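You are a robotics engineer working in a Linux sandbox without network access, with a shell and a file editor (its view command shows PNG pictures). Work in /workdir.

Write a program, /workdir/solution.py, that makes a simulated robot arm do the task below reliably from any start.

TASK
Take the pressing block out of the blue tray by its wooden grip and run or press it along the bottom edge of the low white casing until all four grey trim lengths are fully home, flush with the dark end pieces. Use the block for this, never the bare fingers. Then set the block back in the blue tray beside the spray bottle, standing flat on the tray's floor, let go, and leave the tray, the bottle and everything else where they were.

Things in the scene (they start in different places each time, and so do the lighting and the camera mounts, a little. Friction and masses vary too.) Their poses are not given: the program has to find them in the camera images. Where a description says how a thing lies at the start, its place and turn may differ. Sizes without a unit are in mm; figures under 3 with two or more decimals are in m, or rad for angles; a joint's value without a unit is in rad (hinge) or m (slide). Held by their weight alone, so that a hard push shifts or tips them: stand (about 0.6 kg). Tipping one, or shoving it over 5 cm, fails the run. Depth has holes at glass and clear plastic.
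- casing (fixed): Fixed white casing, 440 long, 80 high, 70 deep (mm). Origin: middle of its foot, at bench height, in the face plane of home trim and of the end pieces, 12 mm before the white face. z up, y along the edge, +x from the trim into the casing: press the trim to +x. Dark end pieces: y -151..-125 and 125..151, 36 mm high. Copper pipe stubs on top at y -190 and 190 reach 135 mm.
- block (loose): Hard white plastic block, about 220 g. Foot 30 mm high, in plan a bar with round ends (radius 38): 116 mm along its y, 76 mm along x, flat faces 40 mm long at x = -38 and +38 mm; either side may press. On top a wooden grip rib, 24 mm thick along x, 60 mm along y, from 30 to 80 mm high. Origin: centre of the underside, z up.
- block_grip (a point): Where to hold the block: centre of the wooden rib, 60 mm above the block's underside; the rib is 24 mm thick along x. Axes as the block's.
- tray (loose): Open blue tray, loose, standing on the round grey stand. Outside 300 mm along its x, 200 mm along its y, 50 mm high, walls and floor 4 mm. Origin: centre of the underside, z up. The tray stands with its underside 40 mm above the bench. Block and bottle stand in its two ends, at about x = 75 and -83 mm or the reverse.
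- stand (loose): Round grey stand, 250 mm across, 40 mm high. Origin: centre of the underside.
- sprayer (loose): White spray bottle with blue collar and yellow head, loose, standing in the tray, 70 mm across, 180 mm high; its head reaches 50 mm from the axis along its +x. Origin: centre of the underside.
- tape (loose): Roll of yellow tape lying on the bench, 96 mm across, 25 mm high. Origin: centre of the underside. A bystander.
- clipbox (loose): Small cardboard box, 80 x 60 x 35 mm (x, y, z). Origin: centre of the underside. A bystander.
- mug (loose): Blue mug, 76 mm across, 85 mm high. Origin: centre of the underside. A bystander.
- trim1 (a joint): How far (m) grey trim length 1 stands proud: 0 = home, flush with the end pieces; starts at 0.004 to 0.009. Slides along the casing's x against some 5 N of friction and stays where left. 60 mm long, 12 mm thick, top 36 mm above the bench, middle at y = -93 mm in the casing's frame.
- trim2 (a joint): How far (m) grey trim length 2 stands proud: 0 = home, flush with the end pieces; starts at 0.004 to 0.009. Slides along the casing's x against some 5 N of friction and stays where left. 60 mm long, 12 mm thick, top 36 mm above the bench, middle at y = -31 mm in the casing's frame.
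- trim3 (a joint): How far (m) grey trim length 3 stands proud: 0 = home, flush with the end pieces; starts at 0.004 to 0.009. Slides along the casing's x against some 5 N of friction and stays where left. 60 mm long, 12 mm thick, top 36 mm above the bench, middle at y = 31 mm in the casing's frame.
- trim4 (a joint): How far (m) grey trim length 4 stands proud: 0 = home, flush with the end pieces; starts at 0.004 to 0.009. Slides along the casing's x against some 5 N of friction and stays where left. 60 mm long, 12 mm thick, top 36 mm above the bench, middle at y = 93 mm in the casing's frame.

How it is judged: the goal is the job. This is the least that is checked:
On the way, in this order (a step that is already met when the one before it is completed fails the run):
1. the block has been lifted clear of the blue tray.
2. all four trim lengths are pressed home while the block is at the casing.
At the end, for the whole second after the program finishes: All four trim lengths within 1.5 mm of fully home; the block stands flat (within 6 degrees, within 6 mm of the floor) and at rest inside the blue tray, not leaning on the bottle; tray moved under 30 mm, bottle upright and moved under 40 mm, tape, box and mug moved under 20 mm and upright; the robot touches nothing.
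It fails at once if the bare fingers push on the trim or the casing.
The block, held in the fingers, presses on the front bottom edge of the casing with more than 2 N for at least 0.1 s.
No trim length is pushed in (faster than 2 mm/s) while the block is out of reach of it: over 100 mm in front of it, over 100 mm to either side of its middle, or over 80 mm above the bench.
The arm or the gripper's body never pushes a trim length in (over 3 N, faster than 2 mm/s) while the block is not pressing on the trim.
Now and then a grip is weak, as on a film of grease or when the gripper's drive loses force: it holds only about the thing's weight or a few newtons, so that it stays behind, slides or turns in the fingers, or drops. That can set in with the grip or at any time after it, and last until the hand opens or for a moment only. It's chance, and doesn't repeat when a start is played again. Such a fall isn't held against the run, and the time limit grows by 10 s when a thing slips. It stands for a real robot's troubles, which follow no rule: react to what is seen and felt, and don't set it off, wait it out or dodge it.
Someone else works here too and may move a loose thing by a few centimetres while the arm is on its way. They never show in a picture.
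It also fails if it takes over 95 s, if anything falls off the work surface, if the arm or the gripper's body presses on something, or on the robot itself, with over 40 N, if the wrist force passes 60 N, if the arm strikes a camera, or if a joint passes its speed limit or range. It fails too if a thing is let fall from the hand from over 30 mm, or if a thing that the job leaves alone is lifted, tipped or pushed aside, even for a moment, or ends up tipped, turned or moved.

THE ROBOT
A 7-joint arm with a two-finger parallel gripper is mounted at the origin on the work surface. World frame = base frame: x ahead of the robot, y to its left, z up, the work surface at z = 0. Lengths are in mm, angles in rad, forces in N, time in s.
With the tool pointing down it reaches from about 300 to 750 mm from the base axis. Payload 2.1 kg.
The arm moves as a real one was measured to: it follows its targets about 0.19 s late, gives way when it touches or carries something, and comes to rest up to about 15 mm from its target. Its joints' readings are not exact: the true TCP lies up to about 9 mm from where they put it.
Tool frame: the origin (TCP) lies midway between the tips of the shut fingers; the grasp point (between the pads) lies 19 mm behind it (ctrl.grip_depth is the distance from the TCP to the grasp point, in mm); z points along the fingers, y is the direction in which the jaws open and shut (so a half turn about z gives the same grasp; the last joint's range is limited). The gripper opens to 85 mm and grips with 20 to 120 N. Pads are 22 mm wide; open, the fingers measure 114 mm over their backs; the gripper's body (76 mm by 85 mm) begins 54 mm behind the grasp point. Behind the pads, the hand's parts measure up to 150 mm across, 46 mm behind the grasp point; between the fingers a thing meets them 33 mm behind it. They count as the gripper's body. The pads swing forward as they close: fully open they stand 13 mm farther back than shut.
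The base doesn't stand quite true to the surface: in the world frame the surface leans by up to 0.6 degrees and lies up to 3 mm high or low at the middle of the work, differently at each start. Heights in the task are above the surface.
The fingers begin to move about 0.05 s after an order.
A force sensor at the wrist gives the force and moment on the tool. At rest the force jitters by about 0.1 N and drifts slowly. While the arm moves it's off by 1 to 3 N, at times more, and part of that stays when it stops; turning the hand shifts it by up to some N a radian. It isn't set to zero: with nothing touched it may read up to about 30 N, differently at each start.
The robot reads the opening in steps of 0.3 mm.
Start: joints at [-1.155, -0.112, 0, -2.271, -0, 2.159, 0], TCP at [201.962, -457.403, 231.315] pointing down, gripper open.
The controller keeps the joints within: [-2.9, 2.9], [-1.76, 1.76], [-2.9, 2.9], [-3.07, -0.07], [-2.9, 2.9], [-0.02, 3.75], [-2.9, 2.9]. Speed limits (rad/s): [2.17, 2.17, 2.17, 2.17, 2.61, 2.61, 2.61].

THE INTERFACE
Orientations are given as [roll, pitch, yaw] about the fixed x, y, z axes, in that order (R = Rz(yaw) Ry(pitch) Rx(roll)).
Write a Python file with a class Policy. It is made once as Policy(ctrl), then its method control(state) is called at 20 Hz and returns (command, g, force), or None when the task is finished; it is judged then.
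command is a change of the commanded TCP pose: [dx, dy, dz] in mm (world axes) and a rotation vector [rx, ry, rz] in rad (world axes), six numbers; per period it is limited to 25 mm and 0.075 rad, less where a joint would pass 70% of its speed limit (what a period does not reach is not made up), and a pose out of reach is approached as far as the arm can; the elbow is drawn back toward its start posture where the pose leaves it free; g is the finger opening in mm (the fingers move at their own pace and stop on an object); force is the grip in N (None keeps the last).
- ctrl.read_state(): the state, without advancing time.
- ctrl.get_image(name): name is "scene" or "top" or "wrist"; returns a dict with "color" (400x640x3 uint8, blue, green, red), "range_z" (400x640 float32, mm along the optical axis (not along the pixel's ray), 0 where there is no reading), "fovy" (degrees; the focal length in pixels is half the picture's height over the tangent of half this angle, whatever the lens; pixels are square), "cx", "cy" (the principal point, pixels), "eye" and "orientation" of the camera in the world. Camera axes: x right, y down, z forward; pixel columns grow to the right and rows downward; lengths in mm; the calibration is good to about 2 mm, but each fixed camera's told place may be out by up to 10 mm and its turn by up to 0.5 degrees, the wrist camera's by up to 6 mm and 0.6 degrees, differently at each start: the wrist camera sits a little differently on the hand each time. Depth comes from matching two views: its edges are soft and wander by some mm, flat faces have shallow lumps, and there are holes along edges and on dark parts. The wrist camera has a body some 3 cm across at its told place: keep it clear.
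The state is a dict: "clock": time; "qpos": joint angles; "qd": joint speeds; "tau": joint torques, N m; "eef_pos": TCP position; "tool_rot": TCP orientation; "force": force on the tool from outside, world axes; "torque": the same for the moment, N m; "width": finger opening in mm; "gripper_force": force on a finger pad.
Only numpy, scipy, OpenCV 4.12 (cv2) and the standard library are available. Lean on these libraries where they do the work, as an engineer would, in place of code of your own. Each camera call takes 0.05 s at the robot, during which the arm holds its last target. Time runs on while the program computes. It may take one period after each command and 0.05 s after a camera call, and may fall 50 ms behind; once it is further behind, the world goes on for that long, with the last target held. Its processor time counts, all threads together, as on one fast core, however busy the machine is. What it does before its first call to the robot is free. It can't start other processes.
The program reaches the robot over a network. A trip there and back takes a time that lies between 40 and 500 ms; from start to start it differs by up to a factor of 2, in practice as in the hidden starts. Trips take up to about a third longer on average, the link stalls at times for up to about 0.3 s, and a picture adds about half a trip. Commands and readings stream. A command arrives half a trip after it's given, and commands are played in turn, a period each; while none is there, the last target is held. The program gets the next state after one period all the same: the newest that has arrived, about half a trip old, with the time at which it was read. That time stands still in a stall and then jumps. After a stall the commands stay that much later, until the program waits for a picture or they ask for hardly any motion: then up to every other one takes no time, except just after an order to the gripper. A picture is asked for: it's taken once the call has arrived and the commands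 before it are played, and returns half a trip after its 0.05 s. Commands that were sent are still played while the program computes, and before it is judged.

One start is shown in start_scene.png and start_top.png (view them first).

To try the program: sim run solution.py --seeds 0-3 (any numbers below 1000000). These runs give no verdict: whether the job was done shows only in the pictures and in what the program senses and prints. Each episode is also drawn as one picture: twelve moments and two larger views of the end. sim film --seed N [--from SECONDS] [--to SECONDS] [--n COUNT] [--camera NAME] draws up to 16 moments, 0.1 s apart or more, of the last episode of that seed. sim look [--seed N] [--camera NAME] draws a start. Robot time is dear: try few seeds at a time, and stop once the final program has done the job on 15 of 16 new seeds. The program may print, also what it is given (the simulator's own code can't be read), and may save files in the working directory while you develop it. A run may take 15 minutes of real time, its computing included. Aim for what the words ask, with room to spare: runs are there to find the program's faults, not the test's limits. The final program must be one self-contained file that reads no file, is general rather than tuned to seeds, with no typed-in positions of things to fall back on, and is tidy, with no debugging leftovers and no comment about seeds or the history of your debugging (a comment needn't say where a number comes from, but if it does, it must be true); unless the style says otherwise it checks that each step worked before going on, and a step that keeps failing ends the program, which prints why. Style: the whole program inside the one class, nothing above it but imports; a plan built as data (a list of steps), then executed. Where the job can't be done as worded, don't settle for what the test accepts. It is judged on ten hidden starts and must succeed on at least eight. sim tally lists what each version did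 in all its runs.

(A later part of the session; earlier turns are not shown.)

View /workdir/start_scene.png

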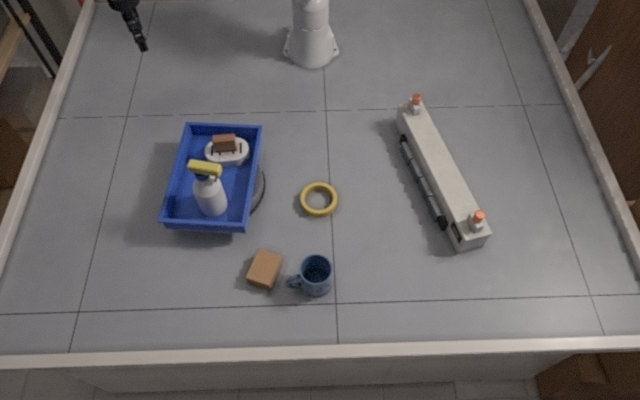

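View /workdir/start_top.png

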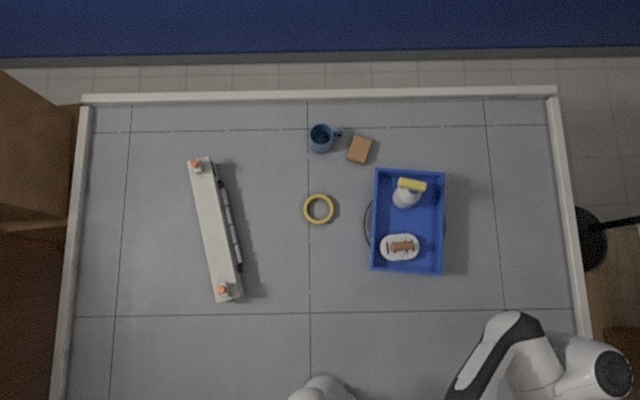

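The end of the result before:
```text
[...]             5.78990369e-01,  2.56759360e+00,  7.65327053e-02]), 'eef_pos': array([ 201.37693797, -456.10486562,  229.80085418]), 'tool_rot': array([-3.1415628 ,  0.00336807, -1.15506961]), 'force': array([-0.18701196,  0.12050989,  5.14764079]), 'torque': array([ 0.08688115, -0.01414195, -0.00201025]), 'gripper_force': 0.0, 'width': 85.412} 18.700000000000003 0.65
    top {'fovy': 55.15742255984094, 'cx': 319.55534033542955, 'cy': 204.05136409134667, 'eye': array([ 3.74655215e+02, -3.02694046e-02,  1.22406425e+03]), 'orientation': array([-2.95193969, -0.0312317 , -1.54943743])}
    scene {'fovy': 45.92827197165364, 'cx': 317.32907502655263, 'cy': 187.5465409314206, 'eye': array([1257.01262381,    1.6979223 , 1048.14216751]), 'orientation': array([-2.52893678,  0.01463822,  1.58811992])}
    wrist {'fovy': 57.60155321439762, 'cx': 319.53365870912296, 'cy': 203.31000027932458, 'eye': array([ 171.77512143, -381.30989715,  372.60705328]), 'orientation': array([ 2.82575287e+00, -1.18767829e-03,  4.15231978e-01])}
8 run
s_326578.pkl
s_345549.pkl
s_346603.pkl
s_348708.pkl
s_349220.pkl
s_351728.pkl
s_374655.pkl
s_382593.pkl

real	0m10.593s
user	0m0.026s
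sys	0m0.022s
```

```bash
cd /workdir; i=1; for t in 346603 349220 351728 345549 348708 382593 326578 374655; do mv d/s_$t.pkl d/s$i.pkl; i=$((i+1)); done
cat > u.py <<'E'
import numpy as np,cv2,pickle
from scipy.spatial.transform import Rotation as Ro
def cloud(im):
    z=im['range_z'];f=200/np.tan(np.radians(im['fovy'])/2)
    v,u=np.mgrid[:400,:640]
    P=np.dstack([(u-im['cx'])/f*z,(v-im['cy'])/f*z,z])
    return P@Ro.from_euler('xyz',im['orientation']).as_matrix().T+im['eye'],z>0
def hm(P,ok,lo=-10,hi=150):
    h=cv2.applyColorMap(np.clip((P[...,2]-lo)/(hi-lo)*255,0,255).astype('u1'),cv2.COLORMAP_TURBO);h[~ok]=0;return h
E
python3 -c "
from u import *
rows=[]
for s in (4,5):
  D=pickle.load(open(f'd/s{s}.pkl','rb'))
  for n in ('top','scene'):
    P,ok=cloud(D[n]);c=D[n]['color'];h=hm(P,ok)
    rows.append(cv2.resize(np.hstack([c[70:330,120:540],h[70:330,120:540]]),None,fx=2,fy=2,interpolation=0))
cv2.imwrite('m.png',np.vstack(rows))
st=D['st'];R=Ro.from_euler('xyz',st['tool_rot']).as_matrix();w=D['wrist']
print(R.T@(w['eye']-st['eef_pos']),R.T@Ro.from_euler('xyz',w['orientation']).as_matrix())
"
```

View /workdir/m.png

```text
[ -80.83248349   -3.11319743 -142.55432895] [[ 6.23802316e-04  9.49446547e-01  3.13928120e-01]
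 [-9.99999114e-01  9.61433485e-04 -9.20681907e-04]
 [-1.17595926e-03 -3.13927267e-01  9.49446306e-01]]
```

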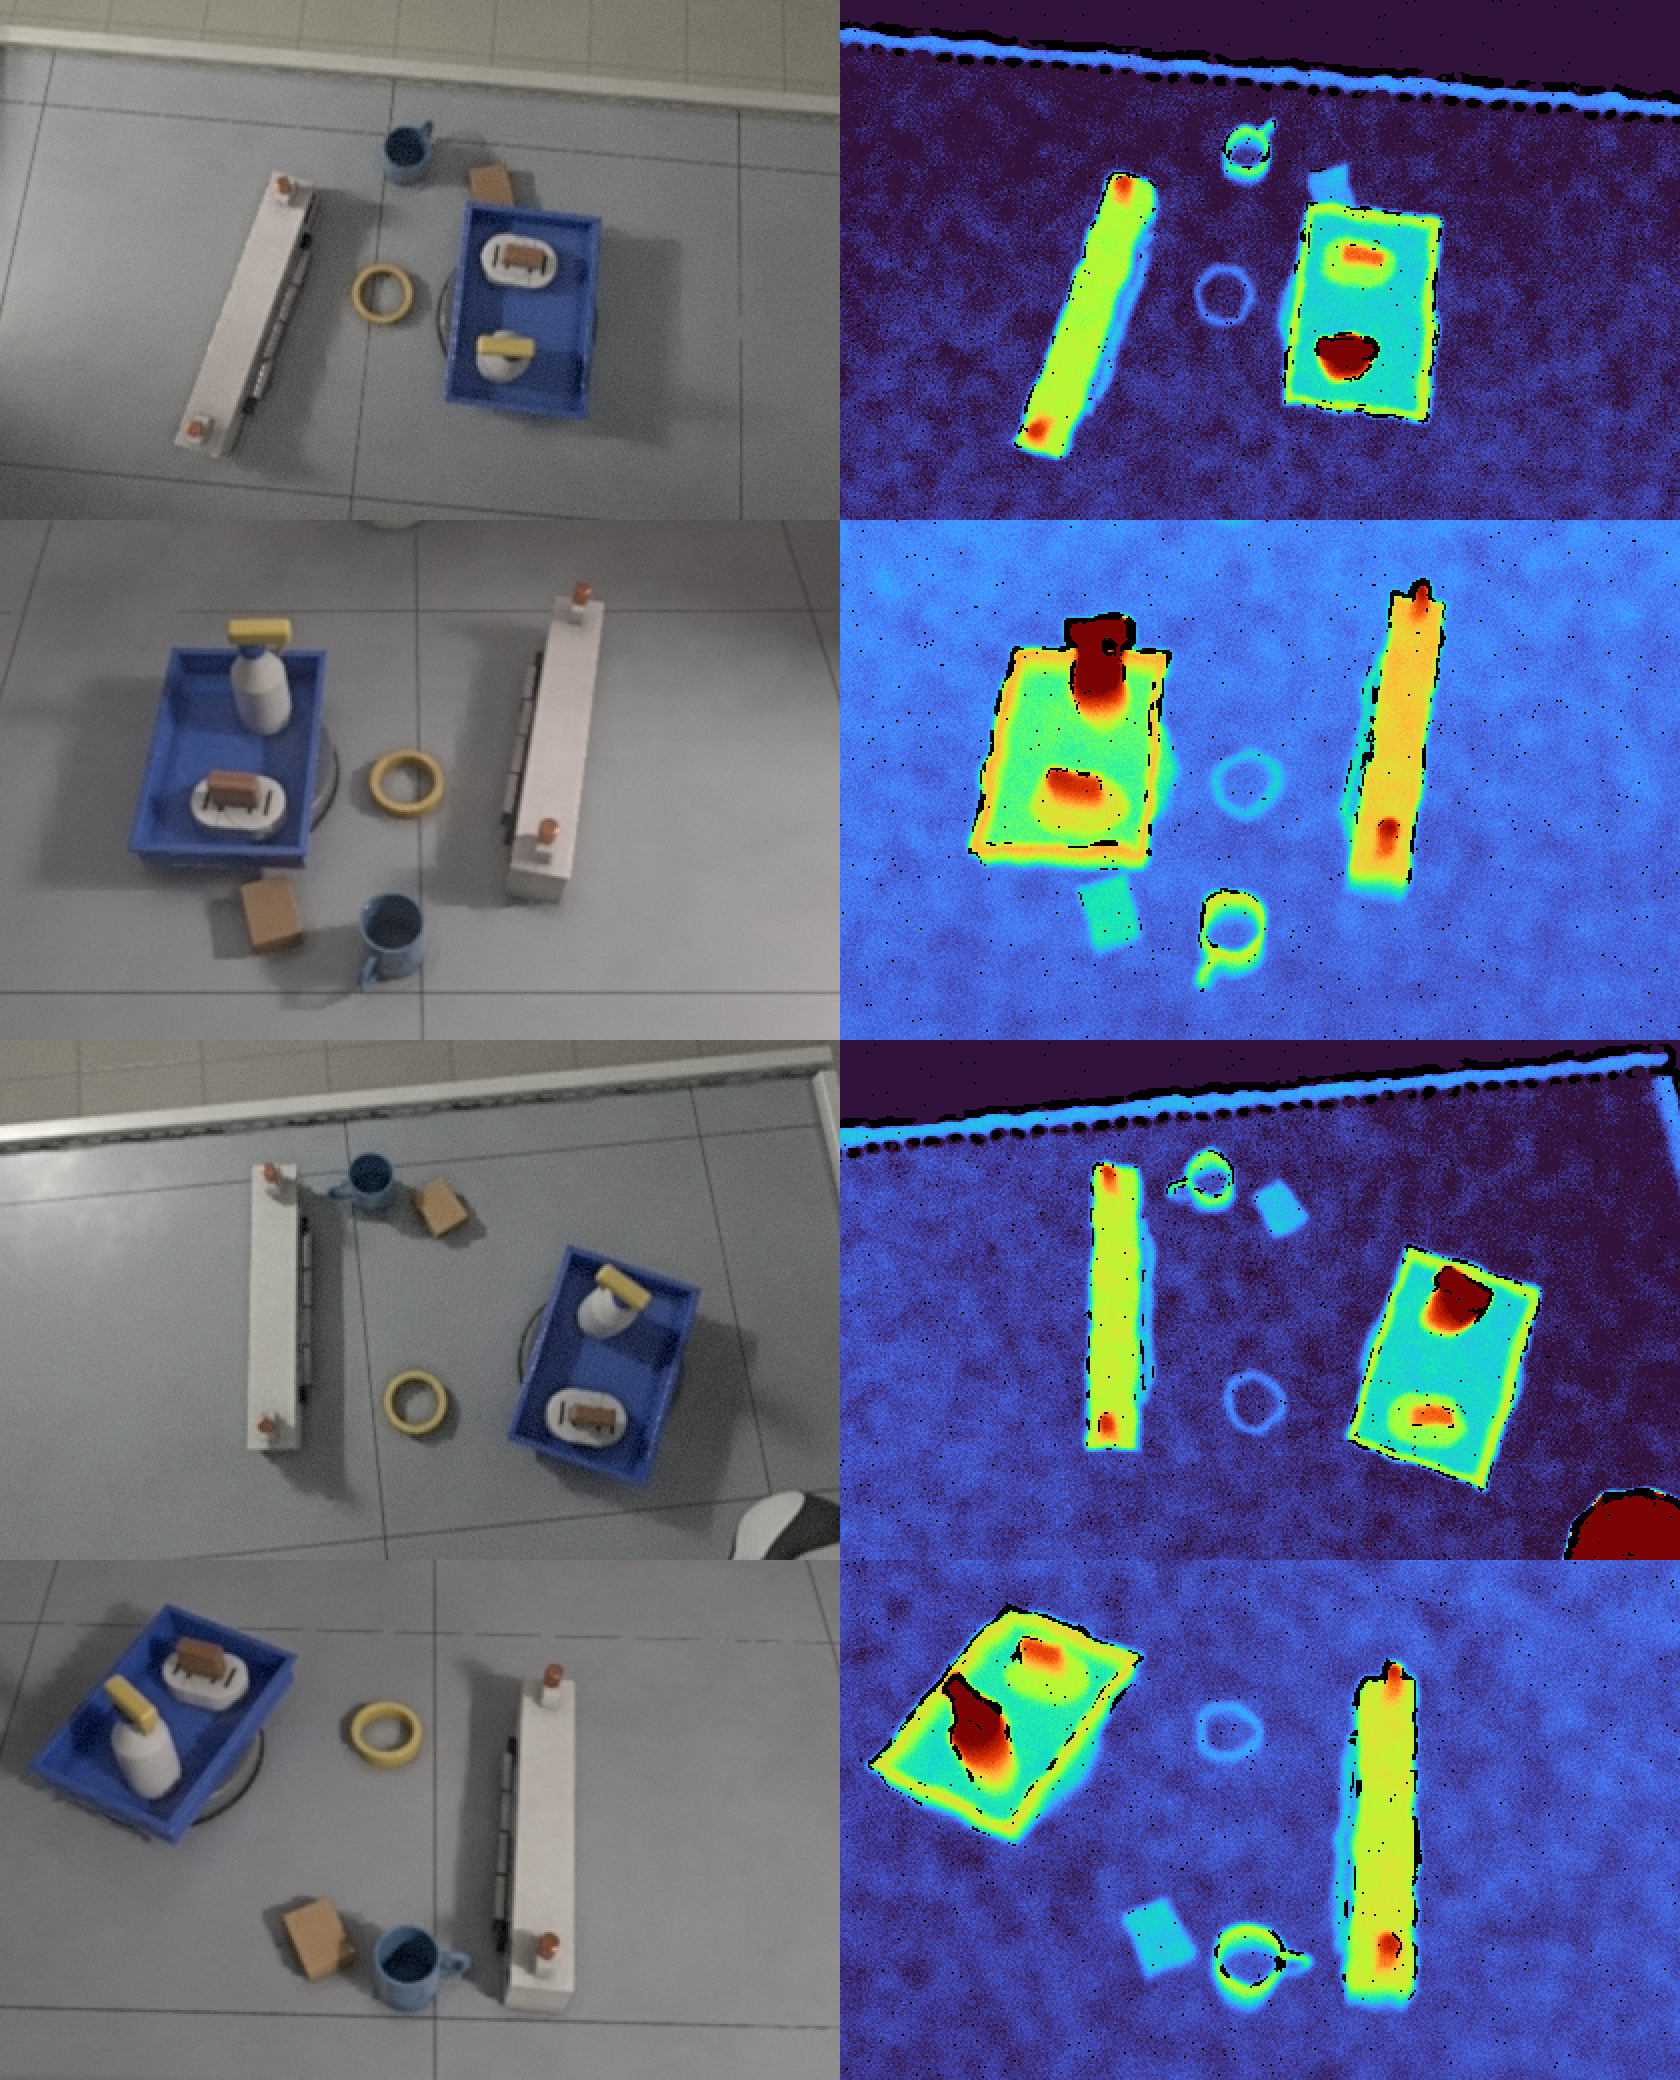

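```bash
cd /workdir; cat > t1.py <<'E'
from u import *
rows=[]
for s in range(1,9):
  D=pickle.load(open(f'd/s{s}.pkl','rb'));w=D['wrist']
  P,ok=cloud(w);st=D['st'];R=Ro.from_euler('xyz',st['tool_rot']).as_matrix()
  T=(P-st['eef_pos'])@R
  if s<5: rows.append(np.hstack([w['color'][200:],hm(T,ok,-70,10)[200:]]))
  for sg in(-1,1):
    m=ok&(T[...,2]<20)&(T[...,2]>-35)&(T[...,1]*sg>0)
    q=T[m];print(s,sg,len(q),np.percentile(q,[5,50,95],axis=0).round(1).T.tolist() if len(q) else'')
cv2.imwrite('m.png',np.vstack(rows))
for s in range(1,9):
  D=pickle.load(open(f'd/s{s}.pkl','rb'))
  for n in('top','scene'):
    P,ok=cloud(D[n]);m=ok&(abs(P[...,2])<30)&(P[...,0]>250)&(P[...,0]<800)&(abs(P[...,1])<550)
    q=P[m];A=np.c_[(q[:,:2]-[500,0]),np.ones(len(q))];k=np.ones(len(q),bool)
    for t in(12,6,5): c=np.linalg.lstsq(A[k],q[k,2],rcond=None)[0];k=abs(A@c-q[:,2])<t
    print(s,n,c.round(4),(A@c-q[:,2])[k].std())
E
python3 t1.py
```

View /workdir/m.png

```text
1 -1 1502 [[-9.7, -4.3, 17.7], [-59.1, -40.8, -39.3], [-34.2, -26.7, -8.4]]
1 1 1606 [[-9.5, -2.1, 20.1], [45.0, 45.9, 66.3], [-34.3, -26.5, -4.9]]
2 -1 1526 [[-6.9, -1.5, 21.3], [-63.2, -45.8, -44.1], [-34.2, -25.8, -5.7]]
2 1 1768 [[-7.4, -1.7, 21.8], [40.3, 41.4, 56.0], [-34.3, -26.5, -7.3]]
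3 -1 1403 [[-11.5, -6.5, 16.0], [-64.3, -45.4, -44.0], [-34.2, -26.6, -7.0]]
3 1 1609 [[-11.8, -5.2, 17.9], [41.2, 42.3, 62.3], [-34.2, -26.7, -6.9]]
4 -1 1971 [[-12.6, -7.5, 13.7], [-61.6, -44.8, -43.6], [-33.9, -24.4, -5.2]]
4 1 2024 [[-12.2, -6.2, 15.2], [41.1, 42.0, 60.0], [-34.1, -24.5, -5.3]]
5 -1 1814 [[-14.9, -8.5, 14.2], [-66.0, -46.1, -45.2], [-34.0, -24.8, -4.5]]
5 1 1970 [[-15.7, -9.4, 12.5], [39.6, 40.7, 58.6], [-34.2, -25.0, -5.1]]
6 -1 1178 [[-11.9, -6.2, 20.2], [-71.1, -47.5, -45.2], [-34.4, -28.2, -6.2]]
6 1 1306 [[-11.5, -4.9, 20.8], [39.2, 40.7, 61.4], [-34.4, -28.0, -4.2]]
7 -1 1383 [[-11.9, -6.3, 16.4], [-65.8, -43.6, -41.8], [-34.3, -26.7, -5.8]]
7 1 1657 [[-11.4, -4.4, 22.3], [42.8, 43.8, 61.8], [-34.3, -26.7, -4.3]]
8 -1 1317 [[-10.6, -5.3, 21.9], [-62.6, -43.1, -41.1], [-34.4, -27.5, -3.4]]
8 1 1676 [[-10.7, -3.8, 20.4], [42.9, 43.9, 63.4], [-34.3, -26.9, -7.6]]
1 top [-0.0118  0.0075 -0.3953] 2.3809277023538096
1 scene [-0.0067  0.0038  0.0051] 2.293533393399141
2 top [6.3000e-03 8.2000e-03 9.6648e+00] 2.3881828627027355
2 scene [ 2.10000e-03  1.46000e-02 -1.00204e+01] 2.3814132732988806
3 top [ 7.9000e-03 -2.7000e-03  3.3045e+00] 2.378321364471324
3 scene [ 1.2400e-02  1.0000e-04 -8.7817e+00] 2.3704330672701257
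4 top [-1.0100e-02 -1.0000e-03 -5.3008e+00] 2.3964632689177434
4 scene [-1.03000e-02 -1.50000e-03  1.27126e+01] 2.3648876065794293
5 top [-1.6000e-03  9.2000e-03 -2.7382e+00] 2.377151884669524
5 scene [-0.0032  0.0052  2.2075] 2.3852171080996314
6 top [-0.0054 -0.0049  1.154 ] 2.3778500143786534
6 scene [-3.8000e-03  2.5000e-03  4.1342e+00] 2.394848530221104
7 top [0.0109 0.0068 0.5345] 2.3754176830248728
7 scene [-9.0000e-04  1.0200e-02  2.6848e+00] 2.3246981155362665
8 top [-3.5000e-03 -1.5000e-03  3.7654e+00] 2.359234411686945
8 scene [ 1.7000e-03 -7.7000e-03 -6.6752e+00] 2.362721492620773
```

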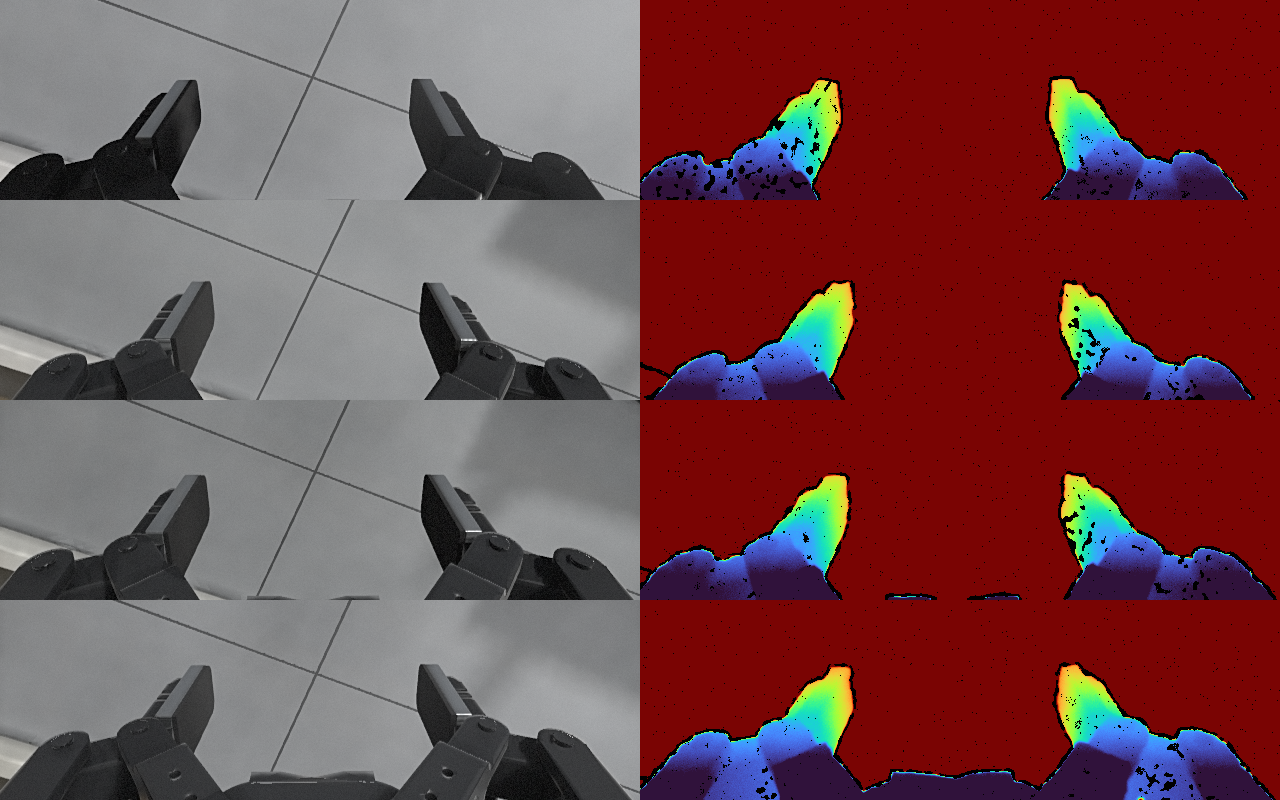

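```bash
cd /workdir; cat > probe.py <<'E'
import numpy as np, cv2, pickle
from scipy.spatial.transform import Rotation as Ro
def cloud(im):
    z=im['range_z'];f=200/np.tan(np.radians(im['fovy'])/2)
    v,u=np.mgrid[:400,:640]
    P=np.dstack([(u-im['cx'])/f*z,(v-im['cy'])/f*z,z])
    return P@Ro.from_euler('xyz',im['orientation']).as_matrix().T+im['eye'],z>0
def down(y): return Ro.from_euler('xyz',[np.pi,0,y])
def rect(q):
    c,(w,h),a=cv2.minAreaRect(q[:,:2].astype('f4'));a=np.radians(a)+(np.pi/2 if h>w else 0)
    return np.array(c),a,max(w,h),min(w,h)
def wrap(a,c): return (a-c+np.pi/2)%np.pi-np.pi/2+c
class Policy:
    def __init__(s,c): s.c=c;s.gen=None;s.g=85;s.f=80;s.L=[];s.I=[];s.tag=''
    def control(s,st):
        s.st=st
        if s.gen is None:
            s.p=st['eef_pos'].copy();s.R=Ro.from_euler('xyz',st['tool_rot']);s.gen=s.run()
        c=next(s.gen,None)
        s.L.append(dict(st,cp=s.p.copy(),cr=s.R.as_euler('xyz'),tag=s.tag))
        if c is None: pickle.dump((s.L,s.I),open('/workdir/d/probe.pkl','wb'));return None
        return c,s.g,s.f
    def im(s,n='wrist'):
        i=s.c.get_image(n);s.I.append((n,s.tag,i,s.c.read_state()));return i
    def wait(s,t):
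        for _ in range(int(t*20)): yield np.zeros(6)
    def mv(s,p,R=None,T=1.5):
        p0,R0=s.p.copy(),s.R;w=((R or R0)*R0.inv()).as_rotvec();n=int(T*20)
        for i in range(1,n+1):
            u=i/n;u=u*u*(3-2*u);q=p0+(p-p0)*u;r=Ro.from_rotvec(w*u)*R0
            c=np.r_[q-s.p,(r*s.R.inv()).as_rotvec()];s.p,s.R=q,r;yield c
    def go(s,p,R,T=1.5,n=2):
        p=np.array(p,float);yield from s.mv(p,R,T)
        for k in range(n+1):
            yield from s.wait(.9)
            e=p-s.st['eef_pos'];w=(R*Ro.from_euler('xyz',s.st['tool_rot']).inv())
            print(s.tag,k,round(s.st['clock'],2),e.round(1),np.degrees(w.as_rotvec()).round(2),s.st['force'].round(1))
            if k<n: yield from s.mv(s.p+e,w*s.R,.2)
    def run(s):
        im=s.im('top');P,ok=cloud(im);m=ok&(abs(P[...,2])<20)&(P[...,0]>250)&(P[...,0]<800)&(abs(P[...,1])<550)
        h=P[...,2]-np.median(P[m][:,2]);hsv=cv2.cvtColor(im['color'],cv2.COLOR_BGR2HSV)
        def big(m):
            n,l,a,_=cv2.connectedComponentsWithStats(m.astype('u1'));return P[l==1+a[1:,4].argmax()]
        ws=ok&(P[...,0]>200)&(P[...,0]<850)&(abs(P[...,1])<550)
        cc,ca,l,w=rect(big(ws&(abs(h-80)<12)&(hsv[...,1]<70)));ca=wrap(ca,0);print('casing',cc,ca,l,w)
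        bc,ba,l,w=rect(big(ws&(abs(h-122)<12)&(hsv[...,1]>60)&(hsv[...,0]<20)&(P[...,1]<50)));ba=wrap(ba,-np.pi/2);print('rib',bc,ba,l,w)
        s.tag='up';yield from s.mv(s.p+[0,0,70],None,.8)
        s.tag='above';yield from s.go([*bc,280],down(ba),2);s.im()
        s.g=55
        s.tag='low';yield from s.go([*bc,150],down(ba));im=s.im()
        P,ok=cloud(im);hsv=cv2.cvtColor(im['color'],cv2.COLOR_BGR2HSV)
        q=big(ok&(abs(P[...,2]-124)<15)&(hsv[...,1]>60)&(hsv[...,0]<20));zt=np.percentile(q[:,2],70);q=q[q[:,2]>zt-4]
        bc,ba,l,w=rect(q);ba=wrap(ba,-np.pi/2);print('rib',bc,ba,l,w,zt)
        s.tag='low2';yield from s.go([*bc,150],down(ba),.5,1)
        s.tag='grasp';yield from s.go([*bc,zt-39],down(ba),1.2,1);s.im()
        s.g=0;yield from s.wait(1.5);s.im();print(s.st['width'],s.st['gripper_force'])
        s.tag='lift';yield from s.go([*bc,180],down(ba),1.2,0);s.im()
        ey=np.array([np.cos(ca),np.sin(ca)]);ex=np.array([-ey[1],ey[0]])
        f=cc-ex*(47+38+25)
        s.tag='carry';yield from s.go([*f,180],down(ca),2.5,1);s.im();s.im('scene');s.im('top')
        s.tag='lower';yield from s.go([*f,zt-39-44+12],down(ca),1.5,2);s.im()
        s.tag='press';f0=s.st['force']
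        for i in range(100):
            d=np.r_[ex*.75,0];s.p=s.p+d;yield np.r_[d,0,0,0]
            if (f0-s.st['force'])[:2]@ex>20:break
        yield from s.wait(1);s.im()
        s.tag='back';yield from s.go([*f,zt-39-44+12],down(ca),1.,0);s.im()
        s.tag='up';yield from s.go([*(f+ey*80),110],down(ca),1.,0);s.im()
E
sim run probe.py --seeds 1
```

```text
seed 1: ran (43.99 s, 0.05 s of it while the program computed)
  peaks (forces smoothed over 0.04 s; joint_speed as a share of its limit): {'wrist_N': 53.16, 'joint_speed': 0.37}
  printed:
    casing [419.83624268 370.98516846] 0.504589065158286 439.1478576660156 75.56201934814453
    rib [ 587.46447754 -144.34072876] -1.4552212024993159 58.916587829589844 25.806915283203125
    above 0 3.93 [1.  0.2 4.6] [ 0.1   0.57 -0.26] [ 0.6 -5.3 -3. ]
    above 1 5.03 [ 1.3  2.5 -0.6] [ 0.85 -0.18 -0.11] [ 0.7 -5.9 -2.4]
    above 2 6.13 [0.2 1.1 0.1] [ 0.46 -0.13  0.47] [ 0.5 -5.7 -2.5]
    low 0 8.87 [3.3 0.1 1.3] [ 0.08 -1.11  0.52] [ 0.4 -5.9 -2.3]
    low 1 9.96 [-1.2  1.9  0.3] [ 0.51 -0.16  0.03] [ 0.6 -5.8 -2.4]
    low 2 11.06 [-0.8  0.8  1.4] [ 0.16 -0.1  -0.07] [ 1.  -5.6 -2.5]
    rib [ 597.85754395 -164.72775269] -1.3767875880304166 58.999149322509766 22.52048110961914 131.61772717904674
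    low2 0 12.79 [ 2.8 -1.4  2.4] [0.66 0.26 0.65] [ 0.4 -5.6 -2. ]
    low2 1 13.9 [-0.5  1.2  0.1] [ 0.64  0.09 -0.2 ] [ 1.  -5.4 -2.7]
    grasp 0 16.0 [ 3.2 -0.   0.3] [ 0.2  -1.08 -0.23] [ 0.7 -6.  -2.7]
    grasp 1 17.09 [-0.7  0.9  0.1] [ 0.41 -0.14 -0.21] [ 0.5 -5.7 -2.4]
    23.056000000000004 79.42999362945557
    lift 0 21.36 [-1.   2.2  9.6] [ 0.66  0.15 -0.07] [ 0.9 -5.9 -4.3]
    carry 0 25.08 [7.5 4.7 4.1] [ 0.04 -0.77  1.06] [ 1.4 -4.5 -4. ]
    carry 1 26.18 [ 0.2 -0.4  0.1] [-0.08 -0.05  0.  ] [ 1.1 -4.7 -4.3]
    lower 0 29.56 [  0.1   1.  -23.2] [-0.24 -0.28  0.11] [-2.3 -6.8 15.1]
    lower 1 30.65 [ -1.8  -0.5 -23. ] [-0.3   0.47 -0.09] [-5.2 -8.7 29.4]
    lower 2 31.75 [ -1.8  -0.6 -22.6] [-0.2   0.65 -0.17] [ -8.4 -11.1  42.7]
    back 0 40.0 [ -7.7  -6.2 -23.4] [-0.69  1.87  0.6 ] [ 0.5 -3.1  9.9]
    up 0 42.23 [2.4 3.9 4.9] [0.12 0.86 0.81] [ 1.  -4.5 -3.8]
seed 1 drawn, picture: /workdir/pics/film_9_1.png
1 run
```

```bash
cd /workdir; cat > t2.py <<'E'
from u import *
L,I=pickle.load(open('d/probe.pkl','rb'))
W=[i for i in I if i[0]=='wrist']
r=[]
for n,t,im,st in W:
    P,ok=cloud(im);c=im['color'].copy();cv2.putText(c,t,(5,20),0,.7,(0,0,255),2);r.append(np.hstack([c,hm(P,ok,-10,200)]))
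cv2.imwrite('m.png',np.vstack(r[:5]));cv2.imwrite('m2.png',np.vstack(r[5:]))
E
python3 t2.py
```

View /workdir/m.png

View /workdir/m2.png

View /workdir/pics/film_9_1.png

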